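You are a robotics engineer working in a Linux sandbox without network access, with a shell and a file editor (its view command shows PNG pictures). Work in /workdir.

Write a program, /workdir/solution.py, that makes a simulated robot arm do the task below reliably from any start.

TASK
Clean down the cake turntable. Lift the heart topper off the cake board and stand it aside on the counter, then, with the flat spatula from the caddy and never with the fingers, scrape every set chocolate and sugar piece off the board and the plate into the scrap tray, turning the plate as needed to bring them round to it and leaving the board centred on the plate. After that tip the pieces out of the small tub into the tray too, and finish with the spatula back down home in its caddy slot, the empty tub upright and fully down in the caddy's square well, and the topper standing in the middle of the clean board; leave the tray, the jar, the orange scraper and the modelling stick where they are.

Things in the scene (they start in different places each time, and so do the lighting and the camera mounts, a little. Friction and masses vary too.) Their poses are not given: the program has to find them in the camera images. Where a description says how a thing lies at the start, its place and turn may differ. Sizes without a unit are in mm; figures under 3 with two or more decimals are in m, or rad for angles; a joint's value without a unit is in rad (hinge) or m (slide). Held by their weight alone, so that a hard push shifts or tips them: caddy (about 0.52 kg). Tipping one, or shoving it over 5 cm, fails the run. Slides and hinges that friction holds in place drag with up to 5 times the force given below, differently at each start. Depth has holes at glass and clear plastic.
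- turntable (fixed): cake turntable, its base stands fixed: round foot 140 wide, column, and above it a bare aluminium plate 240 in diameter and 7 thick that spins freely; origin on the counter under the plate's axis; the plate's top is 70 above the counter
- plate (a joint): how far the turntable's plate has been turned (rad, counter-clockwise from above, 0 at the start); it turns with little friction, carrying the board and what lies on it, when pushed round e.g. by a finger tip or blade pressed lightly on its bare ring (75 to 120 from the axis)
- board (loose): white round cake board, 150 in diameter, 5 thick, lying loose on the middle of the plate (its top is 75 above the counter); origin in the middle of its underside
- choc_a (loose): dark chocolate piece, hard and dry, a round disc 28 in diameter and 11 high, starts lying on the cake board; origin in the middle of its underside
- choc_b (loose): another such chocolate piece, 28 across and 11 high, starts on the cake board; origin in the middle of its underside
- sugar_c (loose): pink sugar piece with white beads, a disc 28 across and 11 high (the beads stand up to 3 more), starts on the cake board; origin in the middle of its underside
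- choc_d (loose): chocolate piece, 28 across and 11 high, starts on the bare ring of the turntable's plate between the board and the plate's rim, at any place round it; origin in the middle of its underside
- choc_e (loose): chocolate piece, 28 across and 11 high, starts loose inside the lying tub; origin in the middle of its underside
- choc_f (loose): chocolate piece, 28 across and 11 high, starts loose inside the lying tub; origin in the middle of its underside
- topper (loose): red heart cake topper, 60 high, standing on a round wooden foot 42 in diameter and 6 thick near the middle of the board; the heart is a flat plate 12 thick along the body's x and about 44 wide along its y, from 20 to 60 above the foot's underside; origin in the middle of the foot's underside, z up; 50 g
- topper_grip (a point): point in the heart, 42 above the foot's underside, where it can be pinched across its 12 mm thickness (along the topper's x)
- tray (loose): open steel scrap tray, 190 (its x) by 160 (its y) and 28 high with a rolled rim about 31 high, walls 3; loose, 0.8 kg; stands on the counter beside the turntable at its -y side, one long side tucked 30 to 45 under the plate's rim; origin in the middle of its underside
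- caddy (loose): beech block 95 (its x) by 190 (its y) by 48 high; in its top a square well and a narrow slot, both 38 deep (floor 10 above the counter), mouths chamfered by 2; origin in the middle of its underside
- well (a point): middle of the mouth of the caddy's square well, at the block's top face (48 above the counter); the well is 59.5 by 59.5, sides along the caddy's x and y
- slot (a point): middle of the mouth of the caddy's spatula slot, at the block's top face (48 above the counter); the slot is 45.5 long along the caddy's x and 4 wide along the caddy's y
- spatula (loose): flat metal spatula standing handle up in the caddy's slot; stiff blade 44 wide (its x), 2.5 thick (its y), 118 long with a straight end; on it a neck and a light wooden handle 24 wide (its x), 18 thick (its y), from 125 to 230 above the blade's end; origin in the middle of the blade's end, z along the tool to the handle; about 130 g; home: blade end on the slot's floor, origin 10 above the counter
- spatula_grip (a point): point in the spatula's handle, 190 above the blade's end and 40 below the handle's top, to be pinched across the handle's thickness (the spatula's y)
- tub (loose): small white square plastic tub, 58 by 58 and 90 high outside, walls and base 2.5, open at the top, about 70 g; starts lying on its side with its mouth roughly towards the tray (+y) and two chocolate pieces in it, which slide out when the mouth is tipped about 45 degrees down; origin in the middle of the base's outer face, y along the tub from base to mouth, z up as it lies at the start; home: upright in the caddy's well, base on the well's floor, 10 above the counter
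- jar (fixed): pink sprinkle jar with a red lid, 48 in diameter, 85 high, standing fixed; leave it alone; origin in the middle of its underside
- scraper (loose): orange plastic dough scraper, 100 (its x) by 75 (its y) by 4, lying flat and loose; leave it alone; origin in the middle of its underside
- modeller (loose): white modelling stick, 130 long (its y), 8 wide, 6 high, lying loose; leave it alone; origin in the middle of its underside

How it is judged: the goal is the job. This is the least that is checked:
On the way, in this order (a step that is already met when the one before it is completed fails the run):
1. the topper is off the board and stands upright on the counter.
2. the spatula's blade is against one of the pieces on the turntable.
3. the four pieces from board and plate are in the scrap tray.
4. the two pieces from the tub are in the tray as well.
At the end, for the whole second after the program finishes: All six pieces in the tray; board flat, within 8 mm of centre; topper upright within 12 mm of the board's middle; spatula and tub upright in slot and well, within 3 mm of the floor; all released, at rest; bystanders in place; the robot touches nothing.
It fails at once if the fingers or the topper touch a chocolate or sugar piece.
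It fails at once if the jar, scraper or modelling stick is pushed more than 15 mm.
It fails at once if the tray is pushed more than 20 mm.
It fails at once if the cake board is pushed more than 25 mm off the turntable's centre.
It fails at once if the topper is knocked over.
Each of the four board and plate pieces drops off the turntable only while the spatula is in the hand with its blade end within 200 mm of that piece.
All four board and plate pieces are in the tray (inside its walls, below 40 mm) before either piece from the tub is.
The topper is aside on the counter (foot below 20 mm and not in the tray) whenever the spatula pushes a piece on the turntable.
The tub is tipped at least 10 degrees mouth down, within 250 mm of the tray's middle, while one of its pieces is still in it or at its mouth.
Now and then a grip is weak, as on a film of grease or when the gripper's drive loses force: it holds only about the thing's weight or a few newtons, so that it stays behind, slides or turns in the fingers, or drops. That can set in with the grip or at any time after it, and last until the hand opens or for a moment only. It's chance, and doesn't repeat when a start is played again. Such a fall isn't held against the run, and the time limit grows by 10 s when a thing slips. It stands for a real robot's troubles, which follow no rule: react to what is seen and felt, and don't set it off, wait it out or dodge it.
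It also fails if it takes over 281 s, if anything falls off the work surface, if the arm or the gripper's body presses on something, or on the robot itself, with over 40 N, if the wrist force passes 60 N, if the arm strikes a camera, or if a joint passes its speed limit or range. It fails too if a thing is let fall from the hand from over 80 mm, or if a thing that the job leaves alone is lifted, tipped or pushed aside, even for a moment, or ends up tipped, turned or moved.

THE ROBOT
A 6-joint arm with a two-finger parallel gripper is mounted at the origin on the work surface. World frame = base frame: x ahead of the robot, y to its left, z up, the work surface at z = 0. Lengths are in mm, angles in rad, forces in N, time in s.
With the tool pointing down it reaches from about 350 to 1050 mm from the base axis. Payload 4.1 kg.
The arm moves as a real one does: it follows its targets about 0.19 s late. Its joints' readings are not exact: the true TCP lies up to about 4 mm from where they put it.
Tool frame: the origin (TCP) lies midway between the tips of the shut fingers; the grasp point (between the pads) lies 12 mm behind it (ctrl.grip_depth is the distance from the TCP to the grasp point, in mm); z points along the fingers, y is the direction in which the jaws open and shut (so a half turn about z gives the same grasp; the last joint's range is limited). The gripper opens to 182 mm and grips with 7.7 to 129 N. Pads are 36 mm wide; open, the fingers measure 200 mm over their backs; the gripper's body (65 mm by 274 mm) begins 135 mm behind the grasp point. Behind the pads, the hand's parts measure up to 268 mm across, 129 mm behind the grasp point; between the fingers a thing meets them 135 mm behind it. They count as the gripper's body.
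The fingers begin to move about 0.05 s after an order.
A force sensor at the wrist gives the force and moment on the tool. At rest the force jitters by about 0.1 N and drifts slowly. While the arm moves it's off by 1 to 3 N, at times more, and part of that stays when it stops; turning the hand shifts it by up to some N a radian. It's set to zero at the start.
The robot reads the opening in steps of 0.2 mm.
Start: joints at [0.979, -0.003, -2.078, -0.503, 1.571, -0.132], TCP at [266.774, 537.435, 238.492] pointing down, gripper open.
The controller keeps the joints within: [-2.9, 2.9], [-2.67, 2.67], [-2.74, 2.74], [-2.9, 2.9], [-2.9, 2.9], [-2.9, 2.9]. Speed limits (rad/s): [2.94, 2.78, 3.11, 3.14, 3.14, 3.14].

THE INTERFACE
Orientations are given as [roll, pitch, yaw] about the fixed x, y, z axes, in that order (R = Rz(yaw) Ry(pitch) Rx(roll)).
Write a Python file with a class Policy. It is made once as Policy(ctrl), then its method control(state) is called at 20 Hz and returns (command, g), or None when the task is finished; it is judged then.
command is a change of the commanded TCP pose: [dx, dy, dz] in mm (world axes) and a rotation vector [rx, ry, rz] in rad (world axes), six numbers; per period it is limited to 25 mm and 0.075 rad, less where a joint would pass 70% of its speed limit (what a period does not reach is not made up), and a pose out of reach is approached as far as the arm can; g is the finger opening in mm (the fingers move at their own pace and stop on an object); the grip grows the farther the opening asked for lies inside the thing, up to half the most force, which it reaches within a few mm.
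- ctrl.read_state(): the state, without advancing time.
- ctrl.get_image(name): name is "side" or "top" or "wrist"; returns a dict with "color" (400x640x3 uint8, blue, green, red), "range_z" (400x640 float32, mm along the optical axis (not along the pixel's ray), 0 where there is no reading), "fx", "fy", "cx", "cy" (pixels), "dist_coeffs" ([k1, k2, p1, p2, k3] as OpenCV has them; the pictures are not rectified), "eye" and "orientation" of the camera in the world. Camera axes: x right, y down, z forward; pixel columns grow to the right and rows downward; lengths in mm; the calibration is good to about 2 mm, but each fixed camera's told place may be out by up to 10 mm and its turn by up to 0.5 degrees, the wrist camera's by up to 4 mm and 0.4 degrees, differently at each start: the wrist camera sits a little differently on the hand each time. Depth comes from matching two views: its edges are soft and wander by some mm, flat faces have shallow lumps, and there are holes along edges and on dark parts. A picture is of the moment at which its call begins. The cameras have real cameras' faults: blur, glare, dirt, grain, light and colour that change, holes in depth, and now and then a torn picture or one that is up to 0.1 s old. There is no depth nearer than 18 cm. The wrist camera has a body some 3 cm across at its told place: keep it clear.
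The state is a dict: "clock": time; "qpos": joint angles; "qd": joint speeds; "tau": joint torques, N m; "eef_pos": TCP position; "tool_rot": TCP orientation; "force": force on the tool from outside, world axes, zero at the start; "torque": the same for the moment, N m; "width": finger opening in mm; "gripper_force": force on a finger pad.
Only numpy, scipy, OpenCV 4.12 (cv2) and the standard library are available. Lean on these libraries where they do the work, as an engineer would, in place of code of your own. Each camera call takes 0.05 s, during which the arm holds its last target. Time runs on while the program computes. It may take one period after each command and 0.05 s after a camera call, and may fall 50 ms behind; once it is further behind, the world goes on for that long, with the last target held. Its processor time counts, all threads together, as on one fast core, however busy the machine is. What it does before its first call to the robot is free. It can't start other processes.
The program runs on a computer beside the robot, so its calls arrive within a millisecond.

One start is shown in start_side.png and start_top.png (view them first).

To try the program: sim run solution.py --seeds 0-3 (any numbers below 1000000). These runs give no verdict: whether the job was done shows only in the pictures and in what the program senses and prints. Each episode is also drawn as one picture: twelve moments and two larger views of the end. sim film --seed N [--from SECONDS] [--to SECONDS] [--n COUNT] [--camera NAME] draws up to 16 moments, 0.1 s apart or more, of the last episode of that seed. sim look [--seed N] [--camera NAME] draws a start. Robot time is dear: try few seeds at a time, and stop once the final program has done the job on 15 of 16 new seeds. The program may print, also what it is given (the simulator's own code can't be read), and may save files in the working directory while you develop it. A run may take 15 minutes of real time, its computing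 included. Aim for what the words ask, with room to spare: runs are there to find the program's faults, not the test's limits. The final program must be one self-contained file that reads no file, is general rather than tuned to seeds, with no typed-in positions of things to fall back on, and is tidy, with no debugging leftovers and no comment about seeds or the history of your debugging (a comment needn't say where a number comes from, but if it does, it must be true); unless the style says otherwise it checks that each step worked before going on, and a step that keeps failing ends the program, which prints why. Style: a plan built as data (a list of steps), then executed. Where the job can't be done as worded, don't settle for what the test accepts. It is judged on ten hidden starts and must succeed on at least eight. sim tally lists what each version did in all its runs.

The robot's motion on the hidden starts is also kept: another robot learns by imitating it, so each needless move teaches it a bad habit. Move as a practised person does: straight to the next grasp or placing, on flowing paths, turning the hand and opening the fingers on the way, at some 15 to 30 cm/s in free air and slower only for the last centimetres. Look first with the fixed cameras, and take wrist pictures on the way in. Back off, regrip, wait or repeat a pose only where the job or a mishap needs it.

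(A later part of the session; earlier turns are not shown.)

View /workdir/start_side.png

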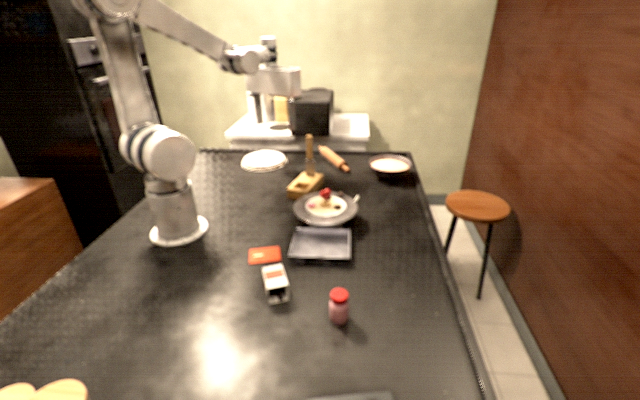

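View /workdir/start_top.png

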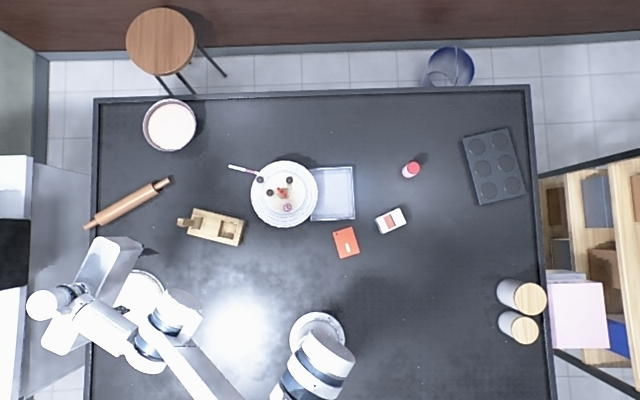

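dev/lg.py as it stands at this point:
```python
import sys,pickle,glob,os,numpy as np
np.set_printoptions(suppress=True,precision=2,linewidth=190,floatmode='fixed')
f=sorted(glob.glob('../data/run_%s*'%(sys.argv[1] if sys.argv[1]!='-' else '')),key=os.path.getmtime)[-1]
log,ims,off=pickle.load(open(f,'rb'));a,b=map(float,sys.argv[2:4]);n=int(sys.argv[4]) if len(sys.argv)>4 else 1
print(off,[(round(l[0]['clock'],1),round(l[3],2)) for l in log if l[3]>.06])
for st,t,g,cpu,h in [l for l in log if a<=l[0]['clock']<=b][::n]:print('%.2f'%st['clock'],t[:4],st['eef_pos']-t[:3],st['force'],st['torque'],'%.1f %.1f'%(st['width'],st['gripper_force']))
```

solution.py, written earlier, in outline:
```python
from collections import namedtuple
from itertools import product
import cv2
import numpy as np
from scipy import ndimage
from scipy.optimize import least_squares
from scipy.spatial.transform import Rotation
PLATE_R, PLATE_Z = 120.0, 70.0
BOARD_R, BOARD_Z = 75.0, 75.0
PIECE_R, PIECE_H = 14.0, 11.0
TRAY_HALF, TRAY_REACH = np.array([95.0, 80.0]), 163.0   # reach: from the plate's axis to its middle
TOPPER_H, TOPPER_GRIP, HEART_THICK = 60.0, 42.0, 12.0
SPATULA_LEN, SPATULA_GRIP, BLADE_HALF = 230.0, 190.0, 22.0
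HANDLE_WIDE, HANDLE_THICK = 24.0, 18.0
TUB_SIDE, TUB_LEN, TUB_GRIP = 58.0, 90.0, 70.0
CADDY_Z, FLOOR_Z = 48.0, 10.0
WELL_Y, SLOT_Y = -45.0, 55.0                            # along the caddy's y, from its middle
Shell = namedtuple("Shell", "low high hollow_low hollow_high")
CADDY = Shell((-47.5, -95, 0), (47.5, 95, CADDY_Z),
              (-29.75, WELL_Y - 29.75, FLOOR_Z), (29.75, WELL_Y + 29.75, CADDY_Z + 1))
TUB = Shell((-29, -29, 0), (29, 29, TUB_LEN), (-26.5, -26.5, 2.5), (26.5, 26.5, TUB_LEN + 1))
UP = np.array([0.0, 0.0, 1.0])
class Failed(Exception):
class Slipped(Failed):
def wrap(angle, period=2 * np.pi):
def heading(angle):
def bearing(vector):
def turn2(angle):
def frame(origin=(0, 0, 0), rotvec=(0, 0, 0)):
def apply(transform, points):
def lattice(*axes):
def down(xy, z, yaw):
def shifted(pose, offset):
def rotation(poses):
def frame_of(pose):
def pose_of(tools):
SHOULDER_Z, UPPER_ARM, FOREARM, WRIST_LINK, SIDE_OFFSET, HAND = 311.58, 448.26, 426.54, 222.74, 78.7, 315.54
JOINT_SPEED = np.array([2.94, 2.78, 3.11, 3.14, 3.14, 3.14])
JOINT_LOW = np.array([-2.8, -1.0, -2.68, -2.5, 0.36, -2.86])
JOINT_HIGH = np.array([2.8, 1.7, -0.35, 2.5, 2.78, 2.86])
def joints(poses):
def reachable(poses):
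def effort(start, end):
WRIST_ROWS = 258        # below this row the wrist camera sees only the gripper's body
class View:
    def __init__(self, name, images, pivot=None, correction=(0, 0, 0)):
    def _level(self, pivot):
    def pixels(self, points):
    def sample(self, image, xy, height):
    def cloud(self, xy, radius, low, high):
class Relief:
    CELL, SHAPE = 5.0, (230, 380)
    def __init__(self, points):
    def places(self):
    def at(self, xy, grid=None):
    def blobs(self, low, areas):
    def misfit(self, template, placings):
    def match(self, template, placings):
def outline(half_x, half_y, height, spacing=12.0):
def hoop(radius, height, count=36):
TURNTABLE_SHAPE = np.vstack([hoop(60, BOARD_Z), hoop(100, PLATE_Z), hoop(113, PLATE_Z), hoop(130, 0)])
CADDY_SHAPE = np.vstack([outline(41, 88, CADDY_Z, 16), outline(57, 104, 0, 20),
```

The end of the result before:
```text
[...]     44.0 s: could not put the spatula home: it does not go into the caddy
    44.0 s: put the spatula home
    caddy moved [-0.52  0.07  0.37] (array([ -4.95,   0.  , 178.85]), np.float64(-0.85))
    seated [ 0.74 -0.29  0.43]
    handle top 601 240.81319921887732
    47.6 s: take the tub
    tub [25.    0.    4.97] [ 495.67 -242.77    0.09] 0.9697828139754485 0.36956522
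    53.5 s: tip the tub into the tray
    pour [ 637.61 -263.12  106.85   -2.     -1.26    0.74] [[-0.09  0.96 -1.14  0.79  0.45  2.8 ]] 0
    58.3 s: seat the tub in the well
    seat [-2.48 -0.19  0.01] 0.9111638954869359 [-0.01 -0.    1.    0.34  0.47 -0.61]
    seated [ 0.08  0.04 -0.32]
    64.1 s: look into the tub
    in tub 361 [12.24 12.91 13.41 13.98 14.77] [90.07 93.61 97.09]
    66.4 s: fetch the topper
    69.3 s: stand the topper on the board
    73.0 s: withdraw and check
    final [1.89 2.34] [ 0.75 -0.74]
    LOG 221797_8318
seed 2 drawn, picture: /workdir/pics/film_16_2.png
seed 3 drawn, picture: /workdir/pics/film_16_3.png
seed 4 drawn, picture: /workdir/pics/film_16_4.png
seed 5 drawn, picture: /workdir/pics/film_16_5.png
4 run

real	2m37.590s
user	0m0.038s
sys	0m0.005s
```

```bash
cd /workdir/dev; cat > h2.py <<'E'
import sys;sys.path.insert(0,'..')
from solution import *
import pickle,glob,os
np.set_printoptions(suppress=True,precision=2,linewidth=190)
rows=[]
for f,ts in (('8315',(12.3,36.2,43.3,45.4)),('8319',(11.8,35.5,43,49)),('8318',(13.1,38.5,45.5,47.6))):
    log,ims,off=pickle.load(open(glob.glob('../data/run_*'+f+'.pkl')[0],'rb'));W=[(st,im) for n,st,im in ims if n=='wrist'];row=[]
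    for t in ts:
        st,im=min(W,key=lambda w:abs(w[0]['clock']-t));T=frame(st['eef_pos'],Rotation.from_euler('xyz',st['tool_rot']).as_rotvec())
        print(f,round(st['clock'],2),st['eef_pos'],apply(T,(0,0,179)),st['qpos']*1000)
        row.append(cv2.resize(im['color'][150:250,270:346],None,fx=5,fy=5,interpolation=cv2.INTER_CUBIC))
    rows.append(np.hstack(row))
    prev=0
    for l in log:
        st=l[0];T=frame(st['eef_pos'],Rotation.from_euler('xyz',st['tool_rot']).as_rotvec());z=st['eef_pos'][2]
        if 33<st['clock']<53 and prev>229.5>=z and st['eef_pos'][1]>150:print('    pass',round(st['clock'],2),l[1][:3],apply(T,(0,0,179)),st['qpos']*1000)
        prev=z
cv2.imwrite('../pics/a.png',np.vstack(rows))
E
python3 h2.py; python3 lg.py 221797_8319 79.5 80.3;python3 lg.py 221797_8315 36.5 38.6 2
```

View /workdir/pics/a.png

```text
8315 12.29 [383.06 341.27 188.53] [383.2  341.35   9.53] [  573.76  -134.91 -2337.46  -632.68  1570.78   732.77]
8315 36.64 [382.23 340.27 242.71] [381.77 339.98  63.71] [  572.98  -220.31 -2252.98  -458.82  1570.81   732.02]
8315 42.94 [382.12 340.57 242.17] [381.62 340.24  63.18] [  573.62  -219.16 -2253.34  -460.02  1570.78   733.4 ]
8315 45.39 [383.05 341.19 188.58] [383.21 341.3    9.58] [  573.62  -135.21 -2337.71  -632.81  1570.81   732.75]
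    pass 37.24 [382.63 341.34 225.72] [382.13 341.02  50.46] [  574.32  -201.71 -2275.08  -501.26  1570.82   732.72]
    pass 38.19 [383.08 344.3  225.72] [382.25 343.83  50.19] [  578.85  -196.68 -2272.25  -503.93  1570.8    736.89]
    pass 39.19 [382.18 338.37 225.72] [381.72 338.32  50.29] [  570.3   -205.47 -2277.51  -498.44  1570.78   730.69]
    pass 40.14 [386.59 340.74 226.62] [384.85 339.74  49.76] [  569.32  -197.14 -2273.19  -503.43  1570.8    727.74]
    pass 41.24 [378.68 341.93 225.72] [378.06 341.23  49.77] [  579.07  -205.86 -2278.62  -498.18  1570.82   735.54]
    pass 43.54 [382.63 341.34 225.72] [382.38 340.78  50.45] [  573.65  -201.67 -2275.11  -501.4   1570.81   732.83]
8319 11.77 [448.05 503.95 186.23] [448.18 504.07   7.23] [  727.09   222.85 -1966.12  -619.15  1570.78   762.11]
8319 35.87 [446.86 502.8  240.4 ] [446.5  502.46  61.4 ] [  726.99   153.19 -1900.46  -480.12  1570.75   760.91]
8319 42.27 [447.   503.22 239.61] [446.57 502.83  60.61] [  727.3    155.14 -1899.93  -481.01  1570.78   762.24]
8319 48.67 [447.   503.22 239.61] [446.56 502.84  60.61] [  727.29   155.13 -1899.93  -480.99  1570.83   762.54]
    pass 36.37 [447.33 504.1  225.11] [446.63 503.47  50.04] [  727.94   167.02 -1914.85  -509.27  1570.81   761.5 ]
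    pass 38.37 [447.25 501.11 225.11] [448.39 503.88  50.14] [  726.68   166.78 -1917.35  -515.71  1570.78   762.35]
    pass 39.37 [451.33 504.   226.01] [449.96 503.03  50.35] [  724.14   168.7  -1913.44  -512.    1570.8    757.74]
    pass 40.47 [443.33 504.21 225.11] [446.46 504.81  49.72] [  729.6    166.58 -1918.31  -515.77  1570.8    761.07]
    pass 42.77 [447.33 504.1  225.11] [447.03 503.19  50.06] [  727.26   167.05 -1914.79  -509.32  1570.77   761.61]
    pass 44.77 [447.26 501.11 225.11] [448.46 503.8   50.05] [  726.51   166.9  -1917.42  -515.85  1570.79   763.01]
    pass 45.82 [451.33 504.01 225.11] [449.81 502.87  49.59] [  724.12   170.25 -1912.75  -511.38  1570.81   757.84]
    pass 46.87 [443.33 504.2  225.11] [446.32 504.82  49.59] [  729.77   166.68 -1918.46  -515.87  1570.77   761.68]
    pass 49.17 [447.33 504.1  225.11] [446.99 503.2   50.07] [  727.26   167.01 -1914.81  -509.28  1570.84   761.67]
    pass 51.12 [447.26 501.11 225.11] [448.44 503.77  49.92] [  726.5    167.05 -1917.54  -516.03  1570.78   763.07]
8318 13.12 [453.33 256.82 186.72] [453.48 256.87   7.72] [  363.82  -111.55 -2323.1   -641.62  1570.77   516.88]
8318 38.92 [452.63 256.06 241.06] [452.22 255.78  62.06] [  363.29  -196.89 -2239.81  -469.42  1570.18   516.35]
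8318 45.17 [452.16 256.65 240.44] [451.56 256.6   61.44] [  363.73  -196.3  -2240.67  -470.34  1571.72   517.87]
8318 47.62 [453.29 256.56 186.65] [453.47 256.51   7.65] [  363.74  -111.72 -2323.42  -641.71  1570.18   516.8 ]
    pass 39.47 [452.94 256.98 224.82] [452.33 256.43  49.58] [  364.33  -179.95 -2260.43  -508.01  1570.23   516.81]
    pass 42.37 [456.89 256.37 225.72] [456.06 255.56  49.59] [  358.74  -174.74 -2257.39  -511.98  1571.75   512.29]
    pass 43.37 [448.99 257.6  225.72] [450.86 258.34  50.28] [  367.37  -183.59 -2262.35  -507.91  1571.75   517.62]
    pass 45.72 [452.94 256.98 224.82] [452.42 256.1   49.49] [  363.72  -179.94 -2260.59  -508.09  1570.17   516.92]
[-1.07 -0.07  0.00] [(0.0, 0.62), (3.1, 0.07), (7.8, 0.06), (10.1, 0.18), (11.8, 0.09), (14.0, 0.08), (18.6, 0.1), (21.3, 0.11), (24.5, 0.06), (28.8, 0.06), (32.8, 0.1), (35.9, 0.1), (42.3, 0.08), (48.7, 0.07), (53.1, 0.11), (69.4, 0.17), (74.9, 0.09)]
79.52 [408.42 285.98  27.42  -0.03] [ 0.19 -0.17  0.31] [0.42 4.25 0.15] [ 0.14  0.00 -0.05] 24.6 0.0
79.57 [408.42 285.98  27.42  -0.03] [ 0.26 -0.02  0.41] [ 1.13  2.88 -0.24] [-0.06 -0.11 -0.05] 13.1 0.0
79.62 [408.42 285.98  27.42  -0.03] [ 0.31 -0.01  0.45] [ 0.23  4.14 -0.09] [ 0.10  0.03 -0.04] 11.8 64.5
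79.67 [408.42 285.98  28.25  -0.03] [ 0.32  0.04 -0.36] [ 0.30  4.34 -0.09] [ 0.12 -0.01 -0.04] 11.8 64.5
79.72 [408.42 285.98  30.76  -0.03] [ 0.28  0.03 -2.90] [0.28 4.14 0.03] [ 0.11 -0.00 -0.05] 11.8 64.5
79.77 [408.42 285.98  34.94  -0.03] [ 0.30  0.05 -7.05] [-0.20  3.65  1.17] [-0.04  0.12 -0.04] 11.8 48.4
79.82 [408.42 285.98  40.79  -0.03] [  0.33   0.07 -12.80] [-0.20  3.96 -1.54] [ 0.09  0.07 -0.03] 12.0 8.7
79.87 [408.42 285.98  47.98  -0.03] [  0.40   0.09 -19.12] [ 0.64  4.44 -0.10] [ 0.19 -0.05 -0.03] 12.0 2.7
79.92 [408.42 285.98  55.31  -0.03] [ -0.85  -0.53 -25.32] [ 0.36  3.94 -1.30] [ 0.17 -0.02 -0.04] 12.0 2.3
79.97 [408.48 285.91  62.85  -0.03] [ -1.99  -0.96 -30.18] [-0.03  3.98 -2.42] [ 0.15  0.03 -0.04] 12.0 2.2
80.02 [409.02 285.27  71.82  -0.03] [ -2.48  -0.28 -34.32] [ 0.24  4.87 -1.26] [ 0.09 -0.00 -0.04] 12.0 2.2
80.07 [410.42 283.62  82.28  -0.03] [ -3.59   1.48 -38.78] [ 0.40  4.57 -0.92] [ 0.12 -0.03 -0.04] 12.0 2.2
80.12 [412.95 280.63  93.92  -0.03] [ -6.20   4.44 -43.92] [-0.45  4.58 -0.85] [ 0.16 -0.03 -0.04] 12.0 2.2
80.17 [416.31 276.66 104.62  -0.03] [ -9.97   8.22 -47.63] [-0.42  5.00  0.38] [ 0.18 -0.00 -0.05] 12.0 2.1
80.22 [416.31 276.66 104.62  -0.03] [-10.45   7.86 -39.90] [-1.40  4.32 -0.72] [ 0.19  0.09 -0.04] 6.7 0.0
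[ 2.67 -0.59  0.00] [(0.0, 0.57), (8.3, 0.07), (10.6, 0.18), (12.3, 0.16), (14.5, 0.08), (19.1, 0.1), (22.0, 0.06), (29.5, 0.1), (33.6, 0.08), (36.6, 0.08), (42.9, 0.08), (45.4, 0.1), (49.2, 0.11), (58.7, 0.1), (71.8, 0.13), (72.9, 0.06)]
36.54 [382.63 341.34 243.02  -0.16] [-0.84 -1.81  0.66] [-2.05 -1.45 -1.46] [ 0.00  0.00 -0.02] 17.8 64.5
36.64 [382.63 341.34 242.15  -0.16] [-0.40 -1.06  0.56] [-2.15 -1.59 -1.51] [ 0.02 -0.01 -0.02] 17.8 64.5
36.79 [382.63 341.34 236.69  -0.16] [ 0.20 -0.23  6.63] [-1.60 -0.95 -1.46] [ 0.00  0.00 -0.01] 17.8 64.5
36.89 [382.63 341.34 232.02  -0.16] [ 0.65  0.25 10.64] [-1.82 -1.55 -0.72] [ 0.01 -0.01 -0.02] 17.8 64.5
36.99 [382.63 341.34 230.22  -0.16] [0.34 0.13 8.10] [-1.73 -0.53 -1.04] [ 0.02 -0.01 -0.03] 17.8 64.5
37.09 [382.63 341.34 228.42  -0.16] [-0.39 -0.31  4.75] [-1.24 -1.14 -1.59] [ 0.00  0.00 -0.03] 17.8 64.5
37.19 [382.63 341.34 226.62  -0.16] [-0.44 -0.31  3.69] [-1.73 -1.79 -1.63] [ 0.01  0.00 -0.03] 17.8 64.5
37.29 [382.63 341.34 224.82  -0.16] [-0.14 -0.05  3.95] [-1.75 -1.04 -1.01] [ 0.01 -0.01 -0.03] 17.8 64.5
37.39 [382.63 341.34 223.02  -0.16] [0.04 0.05 4.22] [-2.16 -0.43 -1.11] [ 0.01 -0.01 -0.02] 17.8 64.5
37.49 [382.63 341.34 226.39  -0.16] [0.76 0.50 0.00] [-4.70 -3.71 13.55] [-1.00  1.32 -0.01] 17.8 64.6
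37.59 [382.63 341.34 229.21  -0.16] [ 1.52  0.98 -2.98] [-6.43 -5.09 21.96] [-1.69  2.12 -0.01] 17.8 64.7
37.69 [382.63 341.34 232.02  -0.16] [ 1.48  0.97 -5.68] [-6.18 -4.66 14.84] [-1.56  1.94 -0.01] 17.8 64.7
37.79 [382.91 343.16 232.02  -0.16] [-0.32 -1.84 -5.27] [-1.88 -1.09 -1.15] [-0.02  0.02 -0.01] 17.8 64.5
37.89 [383.08 344.30 231.12  -0.16] [-0.91 -3.25 -3.33] [-2.80 -1.78 -1.26] [-0.02  0.06 -0.03] 17.8 64.5
37.99 [383.08 344.30 229.32  -0.16] [ 0.41 -1.29  1.18] [-1.70 -0.81  0.46] [ 0.08 -0.13 -0.03] 17.8 64.5
38.09 [383.08 344.30 227.52  -0.16] [-0.30 -0.56  2.84] [-2.19 -1.35 -1.41] [ 0.01  0.01 -0.02] 17.8 64.5
38.19 [383.08 344.30 225.72  -0.16] [-0.70 -0.40  3.47] [-2.05 -1.03 -1.96] [ 0.03  0.00 -0.02] 17.8 64.5
38.29 [383.08 344.30 223.92  -0.16] [-0.67 -0.35  3.91] [-3.04 -1.80 -2.16] [-0.01  0.05 -0.02] 17.8 64.5
38.39 [383.08 344.30 222.12  -0.16] [0.28 0.28 4.81] [-1.87 -1.10 -0.94] [ 0.03 -0.03 -0.02] 17.8 64.5
38.49 [383.08 344.30 227.17  -0.16] [ 1.30  0.94 -0.71] [-7.15 -4.88 21.93] [-1.47  2.17 -0.01] 17.8 64.7
38.59 [383.08 344.30 231.32  -0.16] [ 1.48  1.03 -4.91] [-6.50 -4.81 21.97] [-1.66  1.88 -0.01] 17.8 64.6
```

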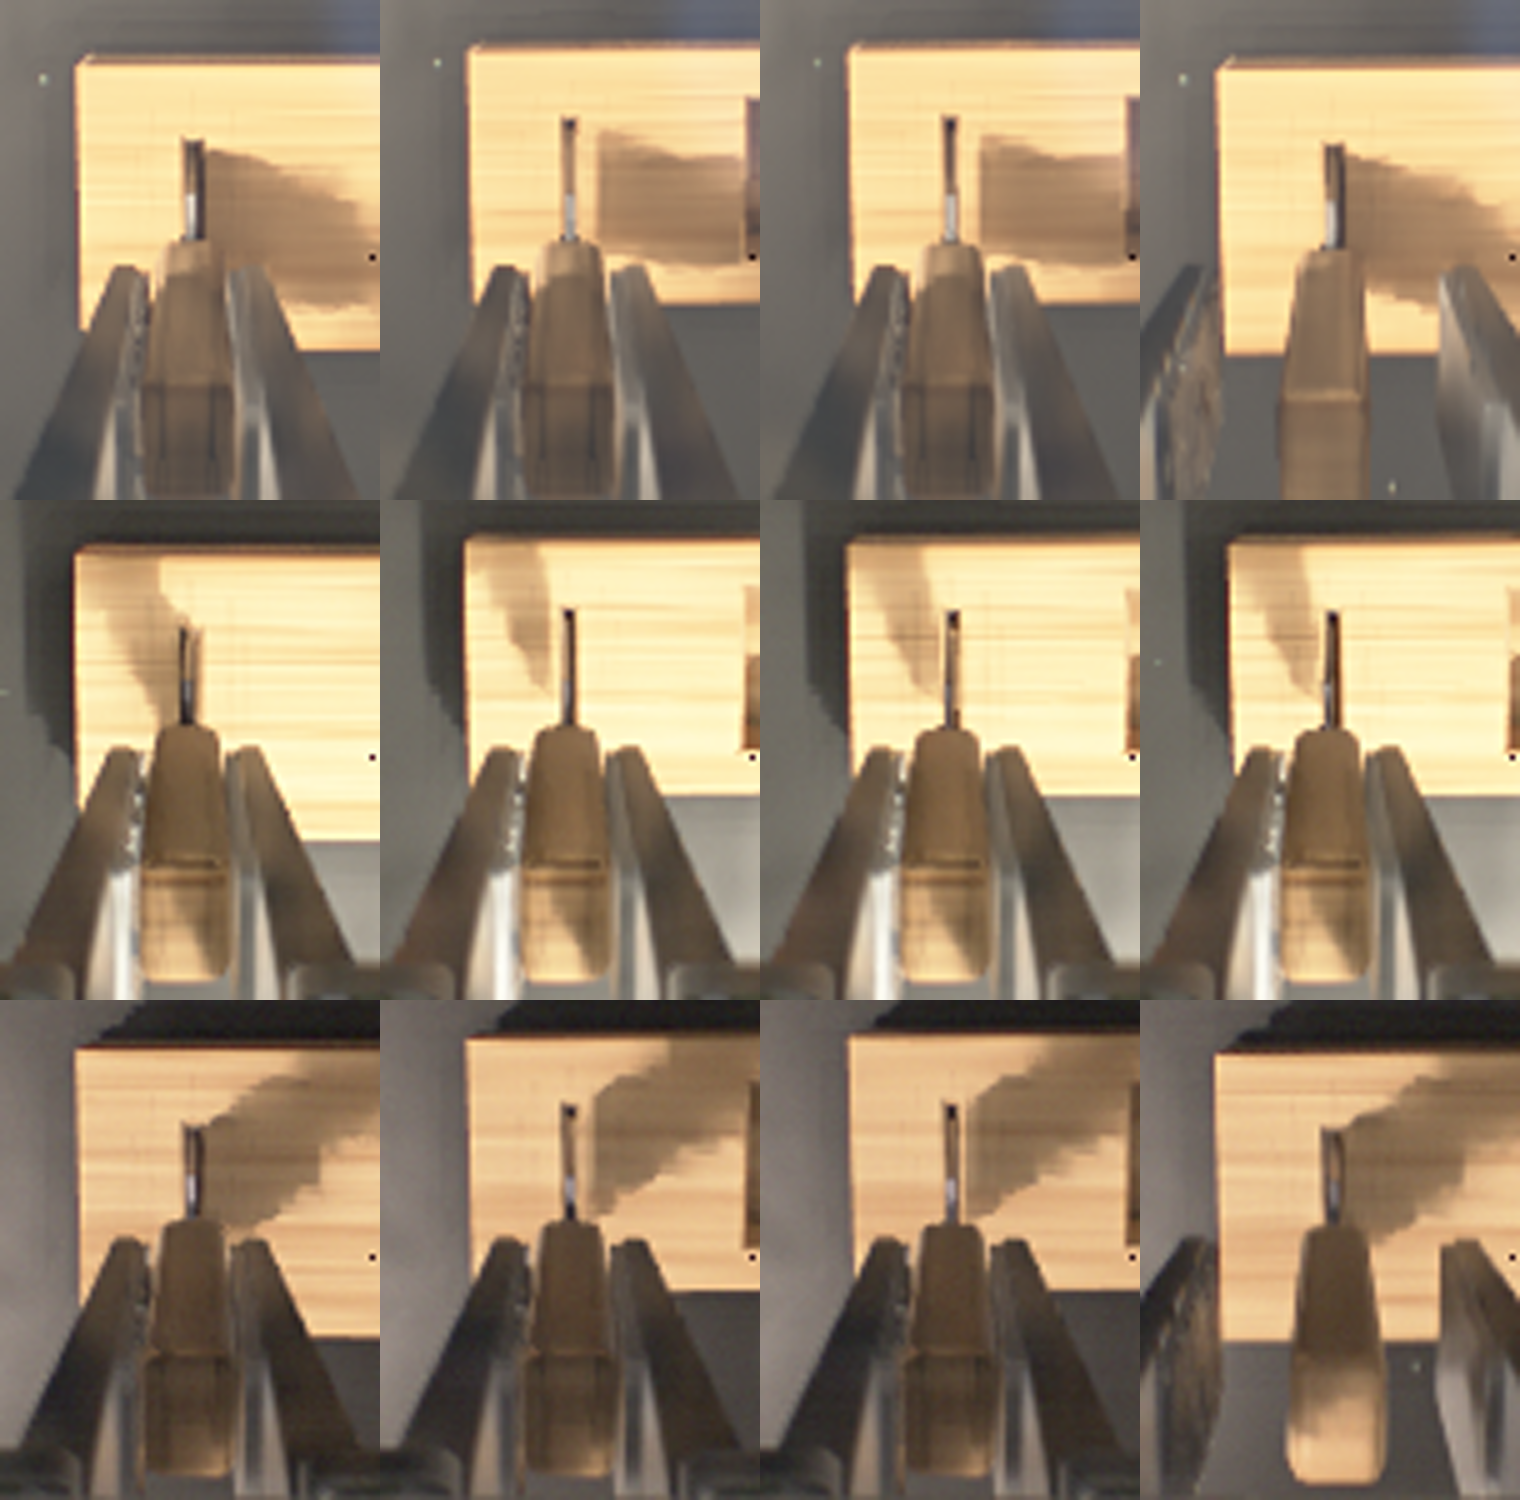

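```bash
cd /workdir/dev; cat > h3.py <<'E'
import sys;sys.path.insert(0,'..')
from solution import *
import pickle,glob,os
np.set_printoptions(suppress=True,precision=2,linewidth=190)
def TT(st):return frame(st['eef_pos'],Rotation.from_euler('xyz',st['tool_rot']).as_rotvec())
for f in sorted(glob.glob('../data/run_*'),key=os.path.getmtime)[-4:]:
    log,ims,off=pickle.load(open(f,'rb'));print(f)
    i0=next(i for i,l in enumerate(log) if l[4] and 15<l[4]<20);G=TT(log[i0][0]);b0=apply(G,(0,0,179));yaw=log[i0][1][3];R=turn2(yaw)
    rel=lambda st:np.r_[(apply(TT(st),(0,0,179))-b0)[:2]@R,(apply(TT(st),(0,0,179))-b0)[2]]
    print('  out',*[np.r_[rel(l[0]),l[0]['torque'][:2]@R] for l in log[i0+3:i0+13:2]],sep='\n     ')
    for i in range(i0+300,len(log)-8):
        if not(log[i][4] and 15<log[i][4]<20):continue
        a,b=rel(log[i][0]),rel(log[i+1][0])
        if abs(a[0])<15 and abs(a[1])<15 and a[2]>38.7>=b[2]:
            zs=min(rel(l[0])[2] for l in log[i:i+8]);print('  %.1f'%log[i][0]['clock'],a,rel(log[i+2][0]),'%.1f'%zs,np.r_[(log[i+3][0]['force']-log[i][0]['force'])[:2]@R,log[i+3][0]['force'][2]])
    c=None
    for n,st,im in ims:
        if n=='wrist' and np.linalg.norm(rel(st)[:2])<15:
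            v=View('wrist',[im],st['eef_pos'],TT(st)[:3,:3]@off)
            C,q=fit_shell(v,CADDY,frame(np.r_[b0[:2]-R@[0,55],v.counter],yaw*UP),(0,1,5))
            print('  slot %.1f'%st['clock'],(apply(C,(0,55,0))-b0)[:2]@R,round((bearing(C[:2,0])-yaw)*57.3,2),round(q,2),round(rel(st)[2]))
E
python3 h3.py
```

```text
../data/run_221797_8317.pkl
  out
     [ 0.03  0.01  0.02 -0.31 -0.12]
     [-1.44 -1.51  0.95  0.09 -0.89]
     [-1.98 -1.92  9.29  0.14 -0.18]
     [-0.45 -0.38 24.04 -0.16  0.02]
     [-0.1  -0.12 38.42 -0.34  0.04]
  38.9 [-0.17 -0.7  39.35] [-0.02 -0.5  37.81] 37.6 [-2.53 -2.75 11.87]
  39.8 [-1.67  2.11 38.85] [-0.3   3.48 38.34] 37.7 [ 0.34  0.3  -1.28]
  40.8 [-1.78 -4.28 38.99] [-1.66 -4.53 38.16] 37.5 [ 0.73  0.18 -1.24]
  41.7 [ 0.65 -2.34 39.34] [ 0.53 -2.47 37.56] 36.8 [ 0.07 -0.09 -1.56]
  slot 10.4 [-1.86 -0.43] -0.06 0.86 84
  slot 10.4 [-1.68 -0.49] 0.04 0.86 84
  slot 12.1 [-1.82 -1.11] -0.01 0.84 0
  slot 38.1 [-3.04 -1.1 ] 0.53 0.86 54
  slot 43.6 [-0.17  0.86] -0.65 0.84 0
../data/run_221797_8315.pkl
  out
     [-0.02  0.03  0.01  0.01 -0.14]
     [-1.6  -1.46  1.28  0.44 -0.83]
     [-1.78 -1.56  9.94  0.02  0.  ]
     [-0.53 -0.49 23.35  0.04 -0.03]
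     [-0.69 -0.58 36.65  0.03  0.  ]
  37.4 [-0.51 -0.04 38.72] [ 0.47  0.83 37.86] 37.7 [-3.68 -4.84 19.32]
  38.3 [-0.67  2.94 39.2 ] [ 0.21  3.77 37.94] 37.9 [-4.75 -4.68 21.93]
  39.4 [-0.   -2.99 38.71] [ 1.14 -1.98 37.84] 37.6 [-5.21 -5.5  24.69]
  40.2 [ 1.52 -1.63 39.27] [ 1.29 -1.84 38.  ] 37.7 [-0.33  0.27 -1.27]
  41.4 [-4.77 -0.03 39.02] [-4.35  0.42 37.92] 37.6 [-1.44 -3.35 15.51]
  43.7 [-0.22 -0.29 38.7 ] [-0.22 -0.29 36.92] 32.3 [ 0.57 -0.65 -1.06]
  slot 10.6 [-2.38 -0.34] 0.07 0.89 83
  slot 10.6 [-2.01  0.05] -0.06 0.88 83
  slot 12.3 [-2.04 -0.27] 0.04 0.84 0
  slot 36.6 [-3.49 -0.6 ] 0.52 0.87 54
  slot 42.9 [-3.43 -0.86] 0.49 0.87 54
  slot 45.4 [-3.07 -1.02] 0.46 0.86 0
../data/run_221797_8318.pkl
  out
     [-0.01  0.01 -0.   -0.08 -0.35]
     [-1.81 -1.06  1.34 -0.05 -0.99]
     [-1.99 -1.16 10.09 -0.05 -0.4 ]
     [-0.64 -0.34 23.56 -0.03 -0.26]
     [-0.8  -0.44 36.99 -0.07 -0.22]
  39.7 [-0.33 -0.18 38.75] [ 0.68  0.38 37.77] 37.6 [-4.21 -3.31 18.57]
  40.6 [-0.64  2.75 39.27] [ 0.45  3.41 37.93] 37.9 [-5.37 -3.47 22.26]
  41.7 [-0.13 -2.55 38.74] [ 1.07 -1.87 37.67] 37.5 [-3.92 -2.23 19.88]
  42.6 [ 3.38  0.58 39.22] [ 3.85  1.25 37.84] 37.7 [-3.88 -2.88 20.07]
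  43.6 [-5.05  0.36 38.75] [-4.33  0.75 38.02] 37.7 [-3.02 -1.8  14.68]
  45.9 [-0.13 -0.48 38.72] [-0.11 -0.45 36.94] 32.3 [-0.68  0.24 -0.94]
  slot 11.5 [-2.45 -0.18] -0.02 0.86 83
  slot 11.5 [-2.51  0.05] -0.07 0.86 83
  slot 13.1 [-2.21 -0.06] -0.31 0.82 0
  slot 38.9 [-3.47 -0.12] -0.06 0.85 54
  slot 45.2 [-3.11 -0.08] 0.08 0.86 54
  slot 47.6 [-3.29  0.02] 0.23 0.83 0
../data/run_221797_8319.pkl
  out
     [-0.02  0.01  0.01 -0.07 -0.07]
     [-1.4  -1.41  1.    0.2  -0.85]
     [-1.97 -1.84  9.21  0.29 -0.15]
     [-0.41 -0.38 23.86  0.13 -0.02]
     [ 0.06  0.08 38.49 -0.18  0.15]
  36.6 [-0.92 -0.02 39.37] [-0.58  0.27 37.99] 37.8 [-2.87 -2.9  12.45]
  37.5 [-1.95  2.18 38.8 ] [-0.57  3.55 38.28] 37.9 [-1.08 -0.36  2.01]
  38.5 [-2.13 -4.28 38.98] [-1.62 -4.2  38.43] 37.7 [ 0.57 -0.36 -1.17]
  39.7 [ 3.11  0.27 38.74] [ 4.33  1.39 38.24] 37.9 [-2.56 -1.49 15.05]
  40.6 [-5.22 -0.93 39.56] [-6.62 -1.56 38.12] 37.8 [ 0.13 -0.17 -1.1 ]
  43.0 [-0.5  -0.34 39.38] [-0.27 -0.05 37.92] 37.7 [-2.72 -3.42 13.22]
  44.0 [-1.14  3.44 39.03] [-0.06  4.5  38.21] 37.8 [-2.7  -1.91 15.52]
  44.9 [-2.01 -4.32 38.93] [-1.68 -4.28 38.31] 35.6 [ 0.13 -0.22 -1.23]
  46.1 [ 4.12  1.16 38.92] [ 4.91  1.94 37.91] 37.8 [-5.77 -5.65 22.51]
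  47.0 [-5.34 -0.88 39.44] [-6.62 -1.48 38.13] 37.8 [-1.14 -0.2  -0.46]
  49.4 [-0.53 -0.31 39.39] [-0.22 -0.01 37.99] 37.9 [-2.94 -3.96 14.48]
  50.4 [-0.24  4.31 39.06] [ 0.58  5.15 37.91] 37.8 [-5.24 -6.26 23.26]
  51.3 [-2.03 -4.33 38.8 ] [-1.72 -4.32 38.21] 34.4 [ 0.35 -0.31 -1.11]
  slot 10.1 [-2.24 -0.1 ] -0.1 0.87 84
  slot 10.1 [-2.38 -0.12] 0.01 0.86 84
  slot 11.8 [-2.64 -0.64] 0.0 0.83 0
  slot 35.9 [-3.2  -0.69] 0.37 0.86 54
  slot 42.3 [-3.76 -1.68] 0.56 0.86 53
  slot 48.7 [-4.43 -2.73] 0.58 0.86 53
  slot 53.1 [-4.37 -2.66] 0.49 0.84 0
```

```bash
cd /workdir/dev; cat devsol.py - > probe3.py <<'E'

def _probe(job):
    arm=job.arm;G=job.spatula_grasp;R=turn2(G[3]);b0=apply(arm.tool(),(0,0,179))
    def rel():
        d=apply(arm.tool(),(0,0,179))-b0;return np.r_[d[:2]@R,d[2]]
    arm.way_out=np.zeros(3);E=[]
    for c in arm.follow([Leg(shifted(G,8*UP),25),Leg(shifted(G,46*UP),50)]):
        yield c;E.append(rel())
    print('out',np.min(E,0),np.max(E,0))
    def slot():
        job.fit_caddy(arm.look(count=2),job.scene.caddy);return (job.scene.slot()-b0[:2])@R
    for o in [(0,0),(-1,0),(1,0),(-2,0),(2,0),(0,0),(0,-1),(0,1),(0,-2),(0,2),(0,0),(-3,0),(3,0),(0,-3),(0,3),(0,0)]:
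        g=shifted(G,np.r_[R@o,0])
        yield from arm.follow([Leg(shifted(g,48*UP),40)]); yield from arm.wait(.3)
        yield from arm.follow([Leg(shifted(g,42*UP),20)]); yield from arm.wait(.4)
        s=slot();E=[];f0=arm.state['force'].copy()
        for c in arm.lower((G[2]+33,6,6)):
            yield c;E.append(np.r_[rel(),(arm.state['force']-f0)[:2]@R,(arm.state['force']-f0)[2]])
        E=np.array(E);k=np.argmax(E[:,2]<38.6)
        print(o,'slot',s,'at',E[k,:2],'end',E[-1],'maxF %.1f'%E[:,5].max())
        yield from arm.follow([Leg(shifted(g,48*UP),25)])
PLAN[:]=PLAN[:1]+[PLAN[3],Step('p',_probe)]
E
cd ..; sim run dev/probe3.py --seeds 2 | grep -v WEAK
```

```text
seed 2: stopped at 59.73 s: the program stopped with an error, or used up its computing time (59.73 s, 0.08 s of it while the program computed)
  peaks (forces smoothed over 0.04 s; joint_speed as a share of its limit): {'wrist_N': 10.82, 'joint_speed': 0.24}
  printed:
    Traceback (most recent call last):
      File "/workdir/dev/probe3.py", line 1398, in control
        _pk.dump((s.log, s.ctrl.ims, s.arm.camera_offset), open('/workdir/data/run_%s.pkl' % s.id, 'wb')); print('LOG', s.id)
        ~~~~~~~~^^^^^^^^^^^^^^^^^^^^^^^^^^^^^^^^^^^^^^^^^^^^^^^^^^^^^^^^^^^^^^^^^^^^^^^^^^^^^^^^^^^^^^^^^
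    OSError: [Errno 27] File too large
    0.0 s: look round
    0.4 s: take the spatula
    handle [ -0.92   0.   179.52] 0.043979854585406895
    4.0 s: p
    out [-1.01 -0.89 -0.  ] [ 0.28  0.26 39.24]
    (0, 0) slot [-1.52 -0.04] at [-0.43 -0.38] end [-0.37 -0.31 32.52  0.17  0.32  0.26] maxF 1.0
    (-1, 0) slot [-1.44 -0.01] at [-1.78 -0.02] end [-1.59  0.01 32.61  2.5   0.    1.66] maxF 4.9
    (1, 0) slot [-2.41 -0.06] at [ 0.54 -0.34] end [ 1.19  0.24 36.9   0.13  0.37  3.4 ] maxF 6.4
    (-2, 0) slot [-2.5  -0.16] at [-2.4  -0.34] end [-2.26 -0.27 32.6   1.07  0.35  0.72] maxF 1.4
    (2, 0) slot [-2.79 -0.06] at [ 1.55 -0.37] end [ 2.33  0.33 37.34 -2.18 -1.68  9.08] maxF 9.1
    (0, 0) slot [-2.74 -0.43] at [-0.34 -0.28] end [-0.37 -0.27 32.54 -0.93 -0.09  0.07] maxF 0.5
    (0, -1) slot [-3.1  -0.29] at [-0.41 -1.31] end [-0.37 -1.23 32.56 -1.17  0.63  0.82] maxF 0.8
    (0, 1) slot [-3.12 -0.16] at [-0.44  0.64] end [ 0.3   1.29 37.9  -1.47 -1.38  8.56] maxF 8.6
    (0, -2) slot [-2.93 -0.26] at [-0.39 -2.28] end [ 0.34 -1.65 37.96 -2.72 -1.64  9.41] maxF 9.4
    (0, 2) slot [-2.71 -0.19] at [-0.4   1.63] end [ 0.38  2.33 37.97 -1.97 -1.57  9.72] maxF 9.7
    (0, 0) slot [-2.97 -0.25] at [-0.4  -0.33] end [-0.39 -0.29 32.52 -1.12 -0.52  0.4 ] maxF 0.9
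    (-3, 0) slot [-2.81 -0.35] at [-3.39 -0.33] end [-3.21 -0.29 32.6   2.64 -0.38  1.15] maxF 5.0
    (3, 0) slot [-4.14 -0.12] at [ 2.54 -0.36] end [ 3.31  0.34 37.66 -2.24 -1.69  9.8 ] maxF 9.8
    (0, -3) slot [-4.16 -0.48] at [-0.59 -3.13] end [ 0.2  -2.44 38.03 -2.72 -2.44 10.11] maxF 10.1
    (0, 3) slot [-4.05 -0.04] at [-1.37  3.36] end [ 0.41  3.39 38.02 -3.13 -1.26 10.6 ] maxF 10.6
    (0, 0) slot [-4.25 -0.36] at [-0.41 -0.32] end [ 0.21  0.24 37.24 -1.17 -1.05  7.77] maxF 7.8
seed 2 drawn, picture: /workdir/pics/film_17_2.png
1 run
```

```bash
cd /workdir; cat > dev/ends.py <<'E'
import sys,cv2,numpy as np,glob,os
out=[]
for s in sys.argv[1:]:
    f=sorted(glob.glob('/workdir/pics/film_*_%s.png'%s),key=os.path.getmtime)[-1];im=cv2.imread(f)
    a=im[700:990,120:540];b=cv2.resize(im[800:990,730:1060],(504,290),interpolation=cv2.INTER_CUBIC)
    c=np.hstack([a,b]);cv2.putText(c,s,(5,25),0,.8,(0,255,255),2);out.append(c)
if len(out)%2:out.append(out[0]*0)
cv2.imwrite('/workdir/pics/ends.png',np.vstack([np.hstack(out[i:i+2]) for i in range(0,len(out),2)]))
E
python3 dev/ends.py 2 3 4 5; sim film --seed 3 --from 49 --to 58 --n 16 --camera side; sim tally
```

View /workdir/pics/ends.png

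```text
picture: /workdir/pics/part_0_3.png
version 1, dev/cap.py: 1 runs, on seeds 0; peak wrist force 0 N, highest fall 0 mm, largest shift of a thing to be left alone 0 mm
version 2, dev/cap.py: 7 runs, on seeds 1-7; peak wrist force 0 N, highest fall 0 mm, largest shift of a thing to be left alone 0 mm
version 3, dev/probe.py: 1 runs, on seeds 0; peak wrist force 2 N, highest fall 0 mm, largest shift of a thing to be left alone 0 mm
version 4, dev/devsol.py: 1 runs, on seeds 1; peak wrist force 30 N, highest fall 0 mm, largest shift of a thing to be left alone 0 mm
version 5, dev/probe2.py: 1 runs, on seeds 2; peak wrist force 2 N, highest fall 0 mm, largest shift of a thing to be left alone 0 mm
version 6, dev/devsol.py: 1 runs, on seeds 1; peak wrist force 27 N, highest fall 44 mm, largest shift of a thing to be left alone 0 mm
version 7, dev/devsol.py: 4 runs, on seeds 2-5; peak wrist force 51 N, highest fall 45 mm, largest shift of a thing to be left alone 0 mm
version 8, dev/probe3.py: 1 runs, on seeds 2; peak wrist force 11 N, highest fall 0 mm, largest shift of a thing to be left alone 0 mm
The program as it stands hasn't run.
```

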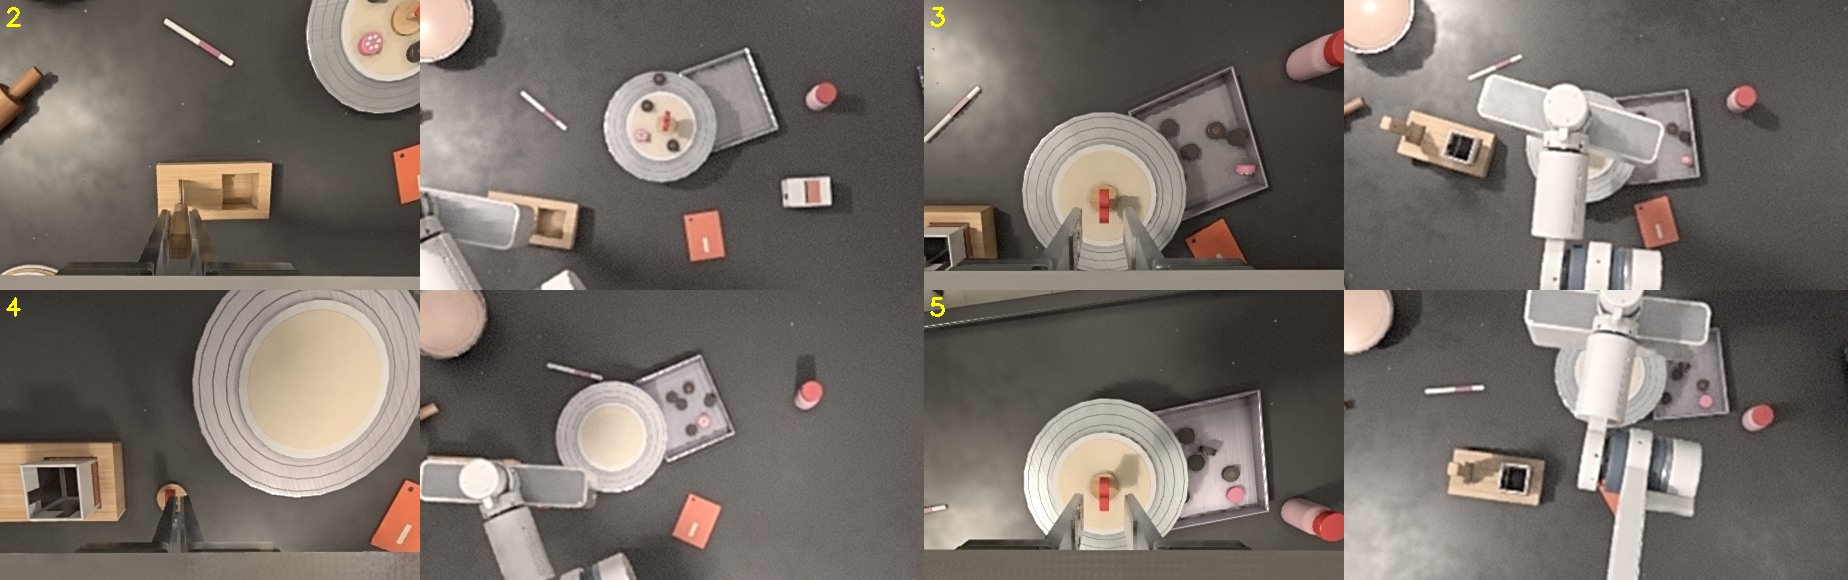

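View /workdir/pics/part_0_3.png

```bash
cd /workdir/dev; cat > sd.py <<'E'
import sys,pickle,glob,os,numpy as np,cv2
T=[]
for f in sys.argv[1:]:
    log,ims,off=pickle.load(open(glob.glob('../data/run_*'+f+'*')[0],'rb'))
    T.append(cv2.resize(ims[-1][2]['color'][170:320,260:420],None,fx=4,fy=4,interpolation=cv2.INTER_CUBIC))
cv2.imwrite('../pics/a.png',np.hstack(T))
E
python3 sd.py 8315 8317 8318; ls -la ../data | tail
```

View /workdir/pics/a.png

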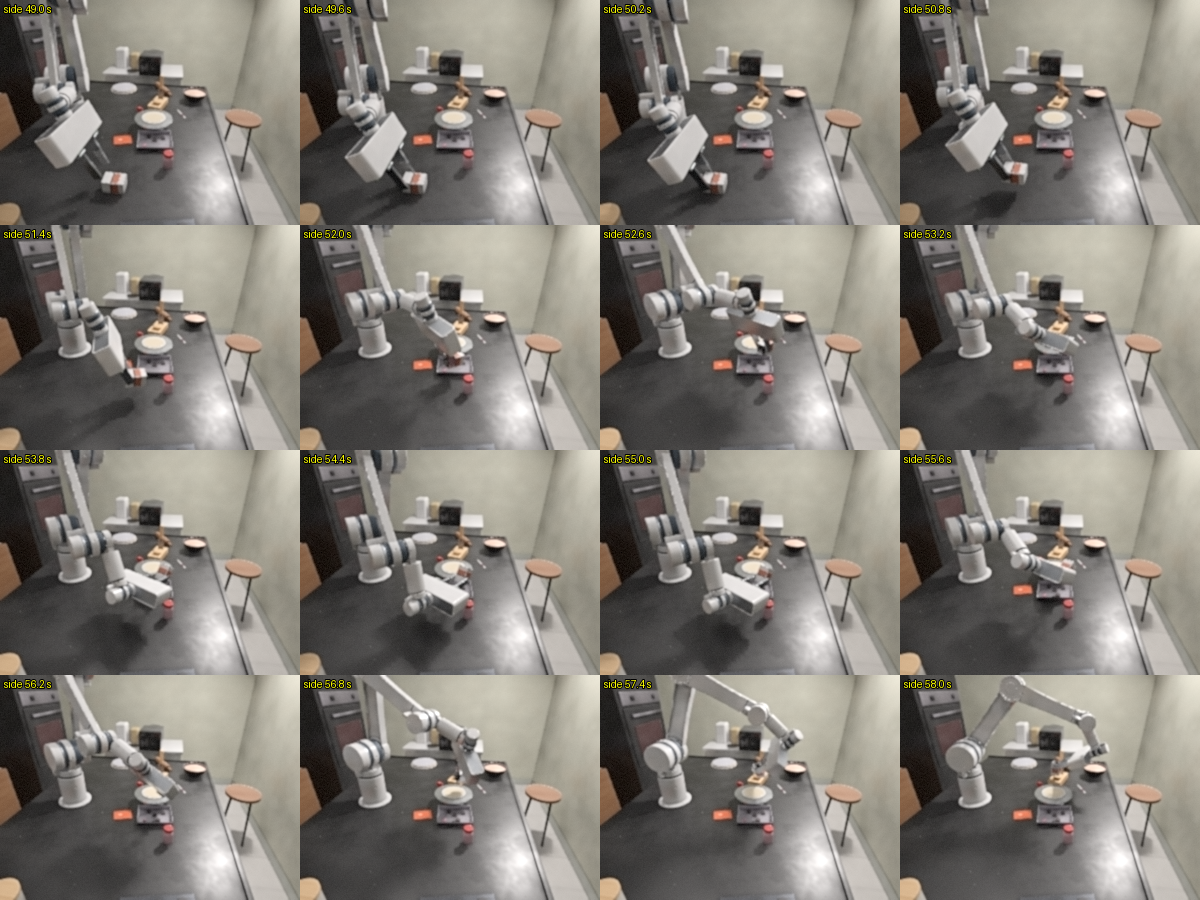

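```text
-rw-r--r-- 1 agent agent  5377831 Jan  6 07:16 cap7.pkl
-rw-r--r-- 1 agent agent 43342388 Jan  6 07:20 probe.pkl
-rw-r--r-- 1 agent agent 23587709 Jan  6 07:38 run_221072_4347.pkl
-rw-r--r-- 1 agent agent  4133270 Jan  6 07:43 run_221357_5688.pkl
-rw-r--r-- 1 agent agent 47481852 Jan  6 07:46 run_221474_6459.pkl
-rw-r--r-- 1 agent agent 52857144 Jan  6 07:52 run_221797_8315.pkl
-rw-r--r-- 1 agent agent 51042432 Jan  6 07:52 run_221797_8317.pkl
-rw-r--r-- 1 agent agent 52871860 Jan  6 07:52 run_221797_8318.pkl
-rw-r--r-- 1 agent agent 49361391 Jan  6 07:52 run_221797_8319.pkl
-rw-r--r-- 1 agent agent 67108864 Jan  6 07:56 run_222087_16693.pkl
```

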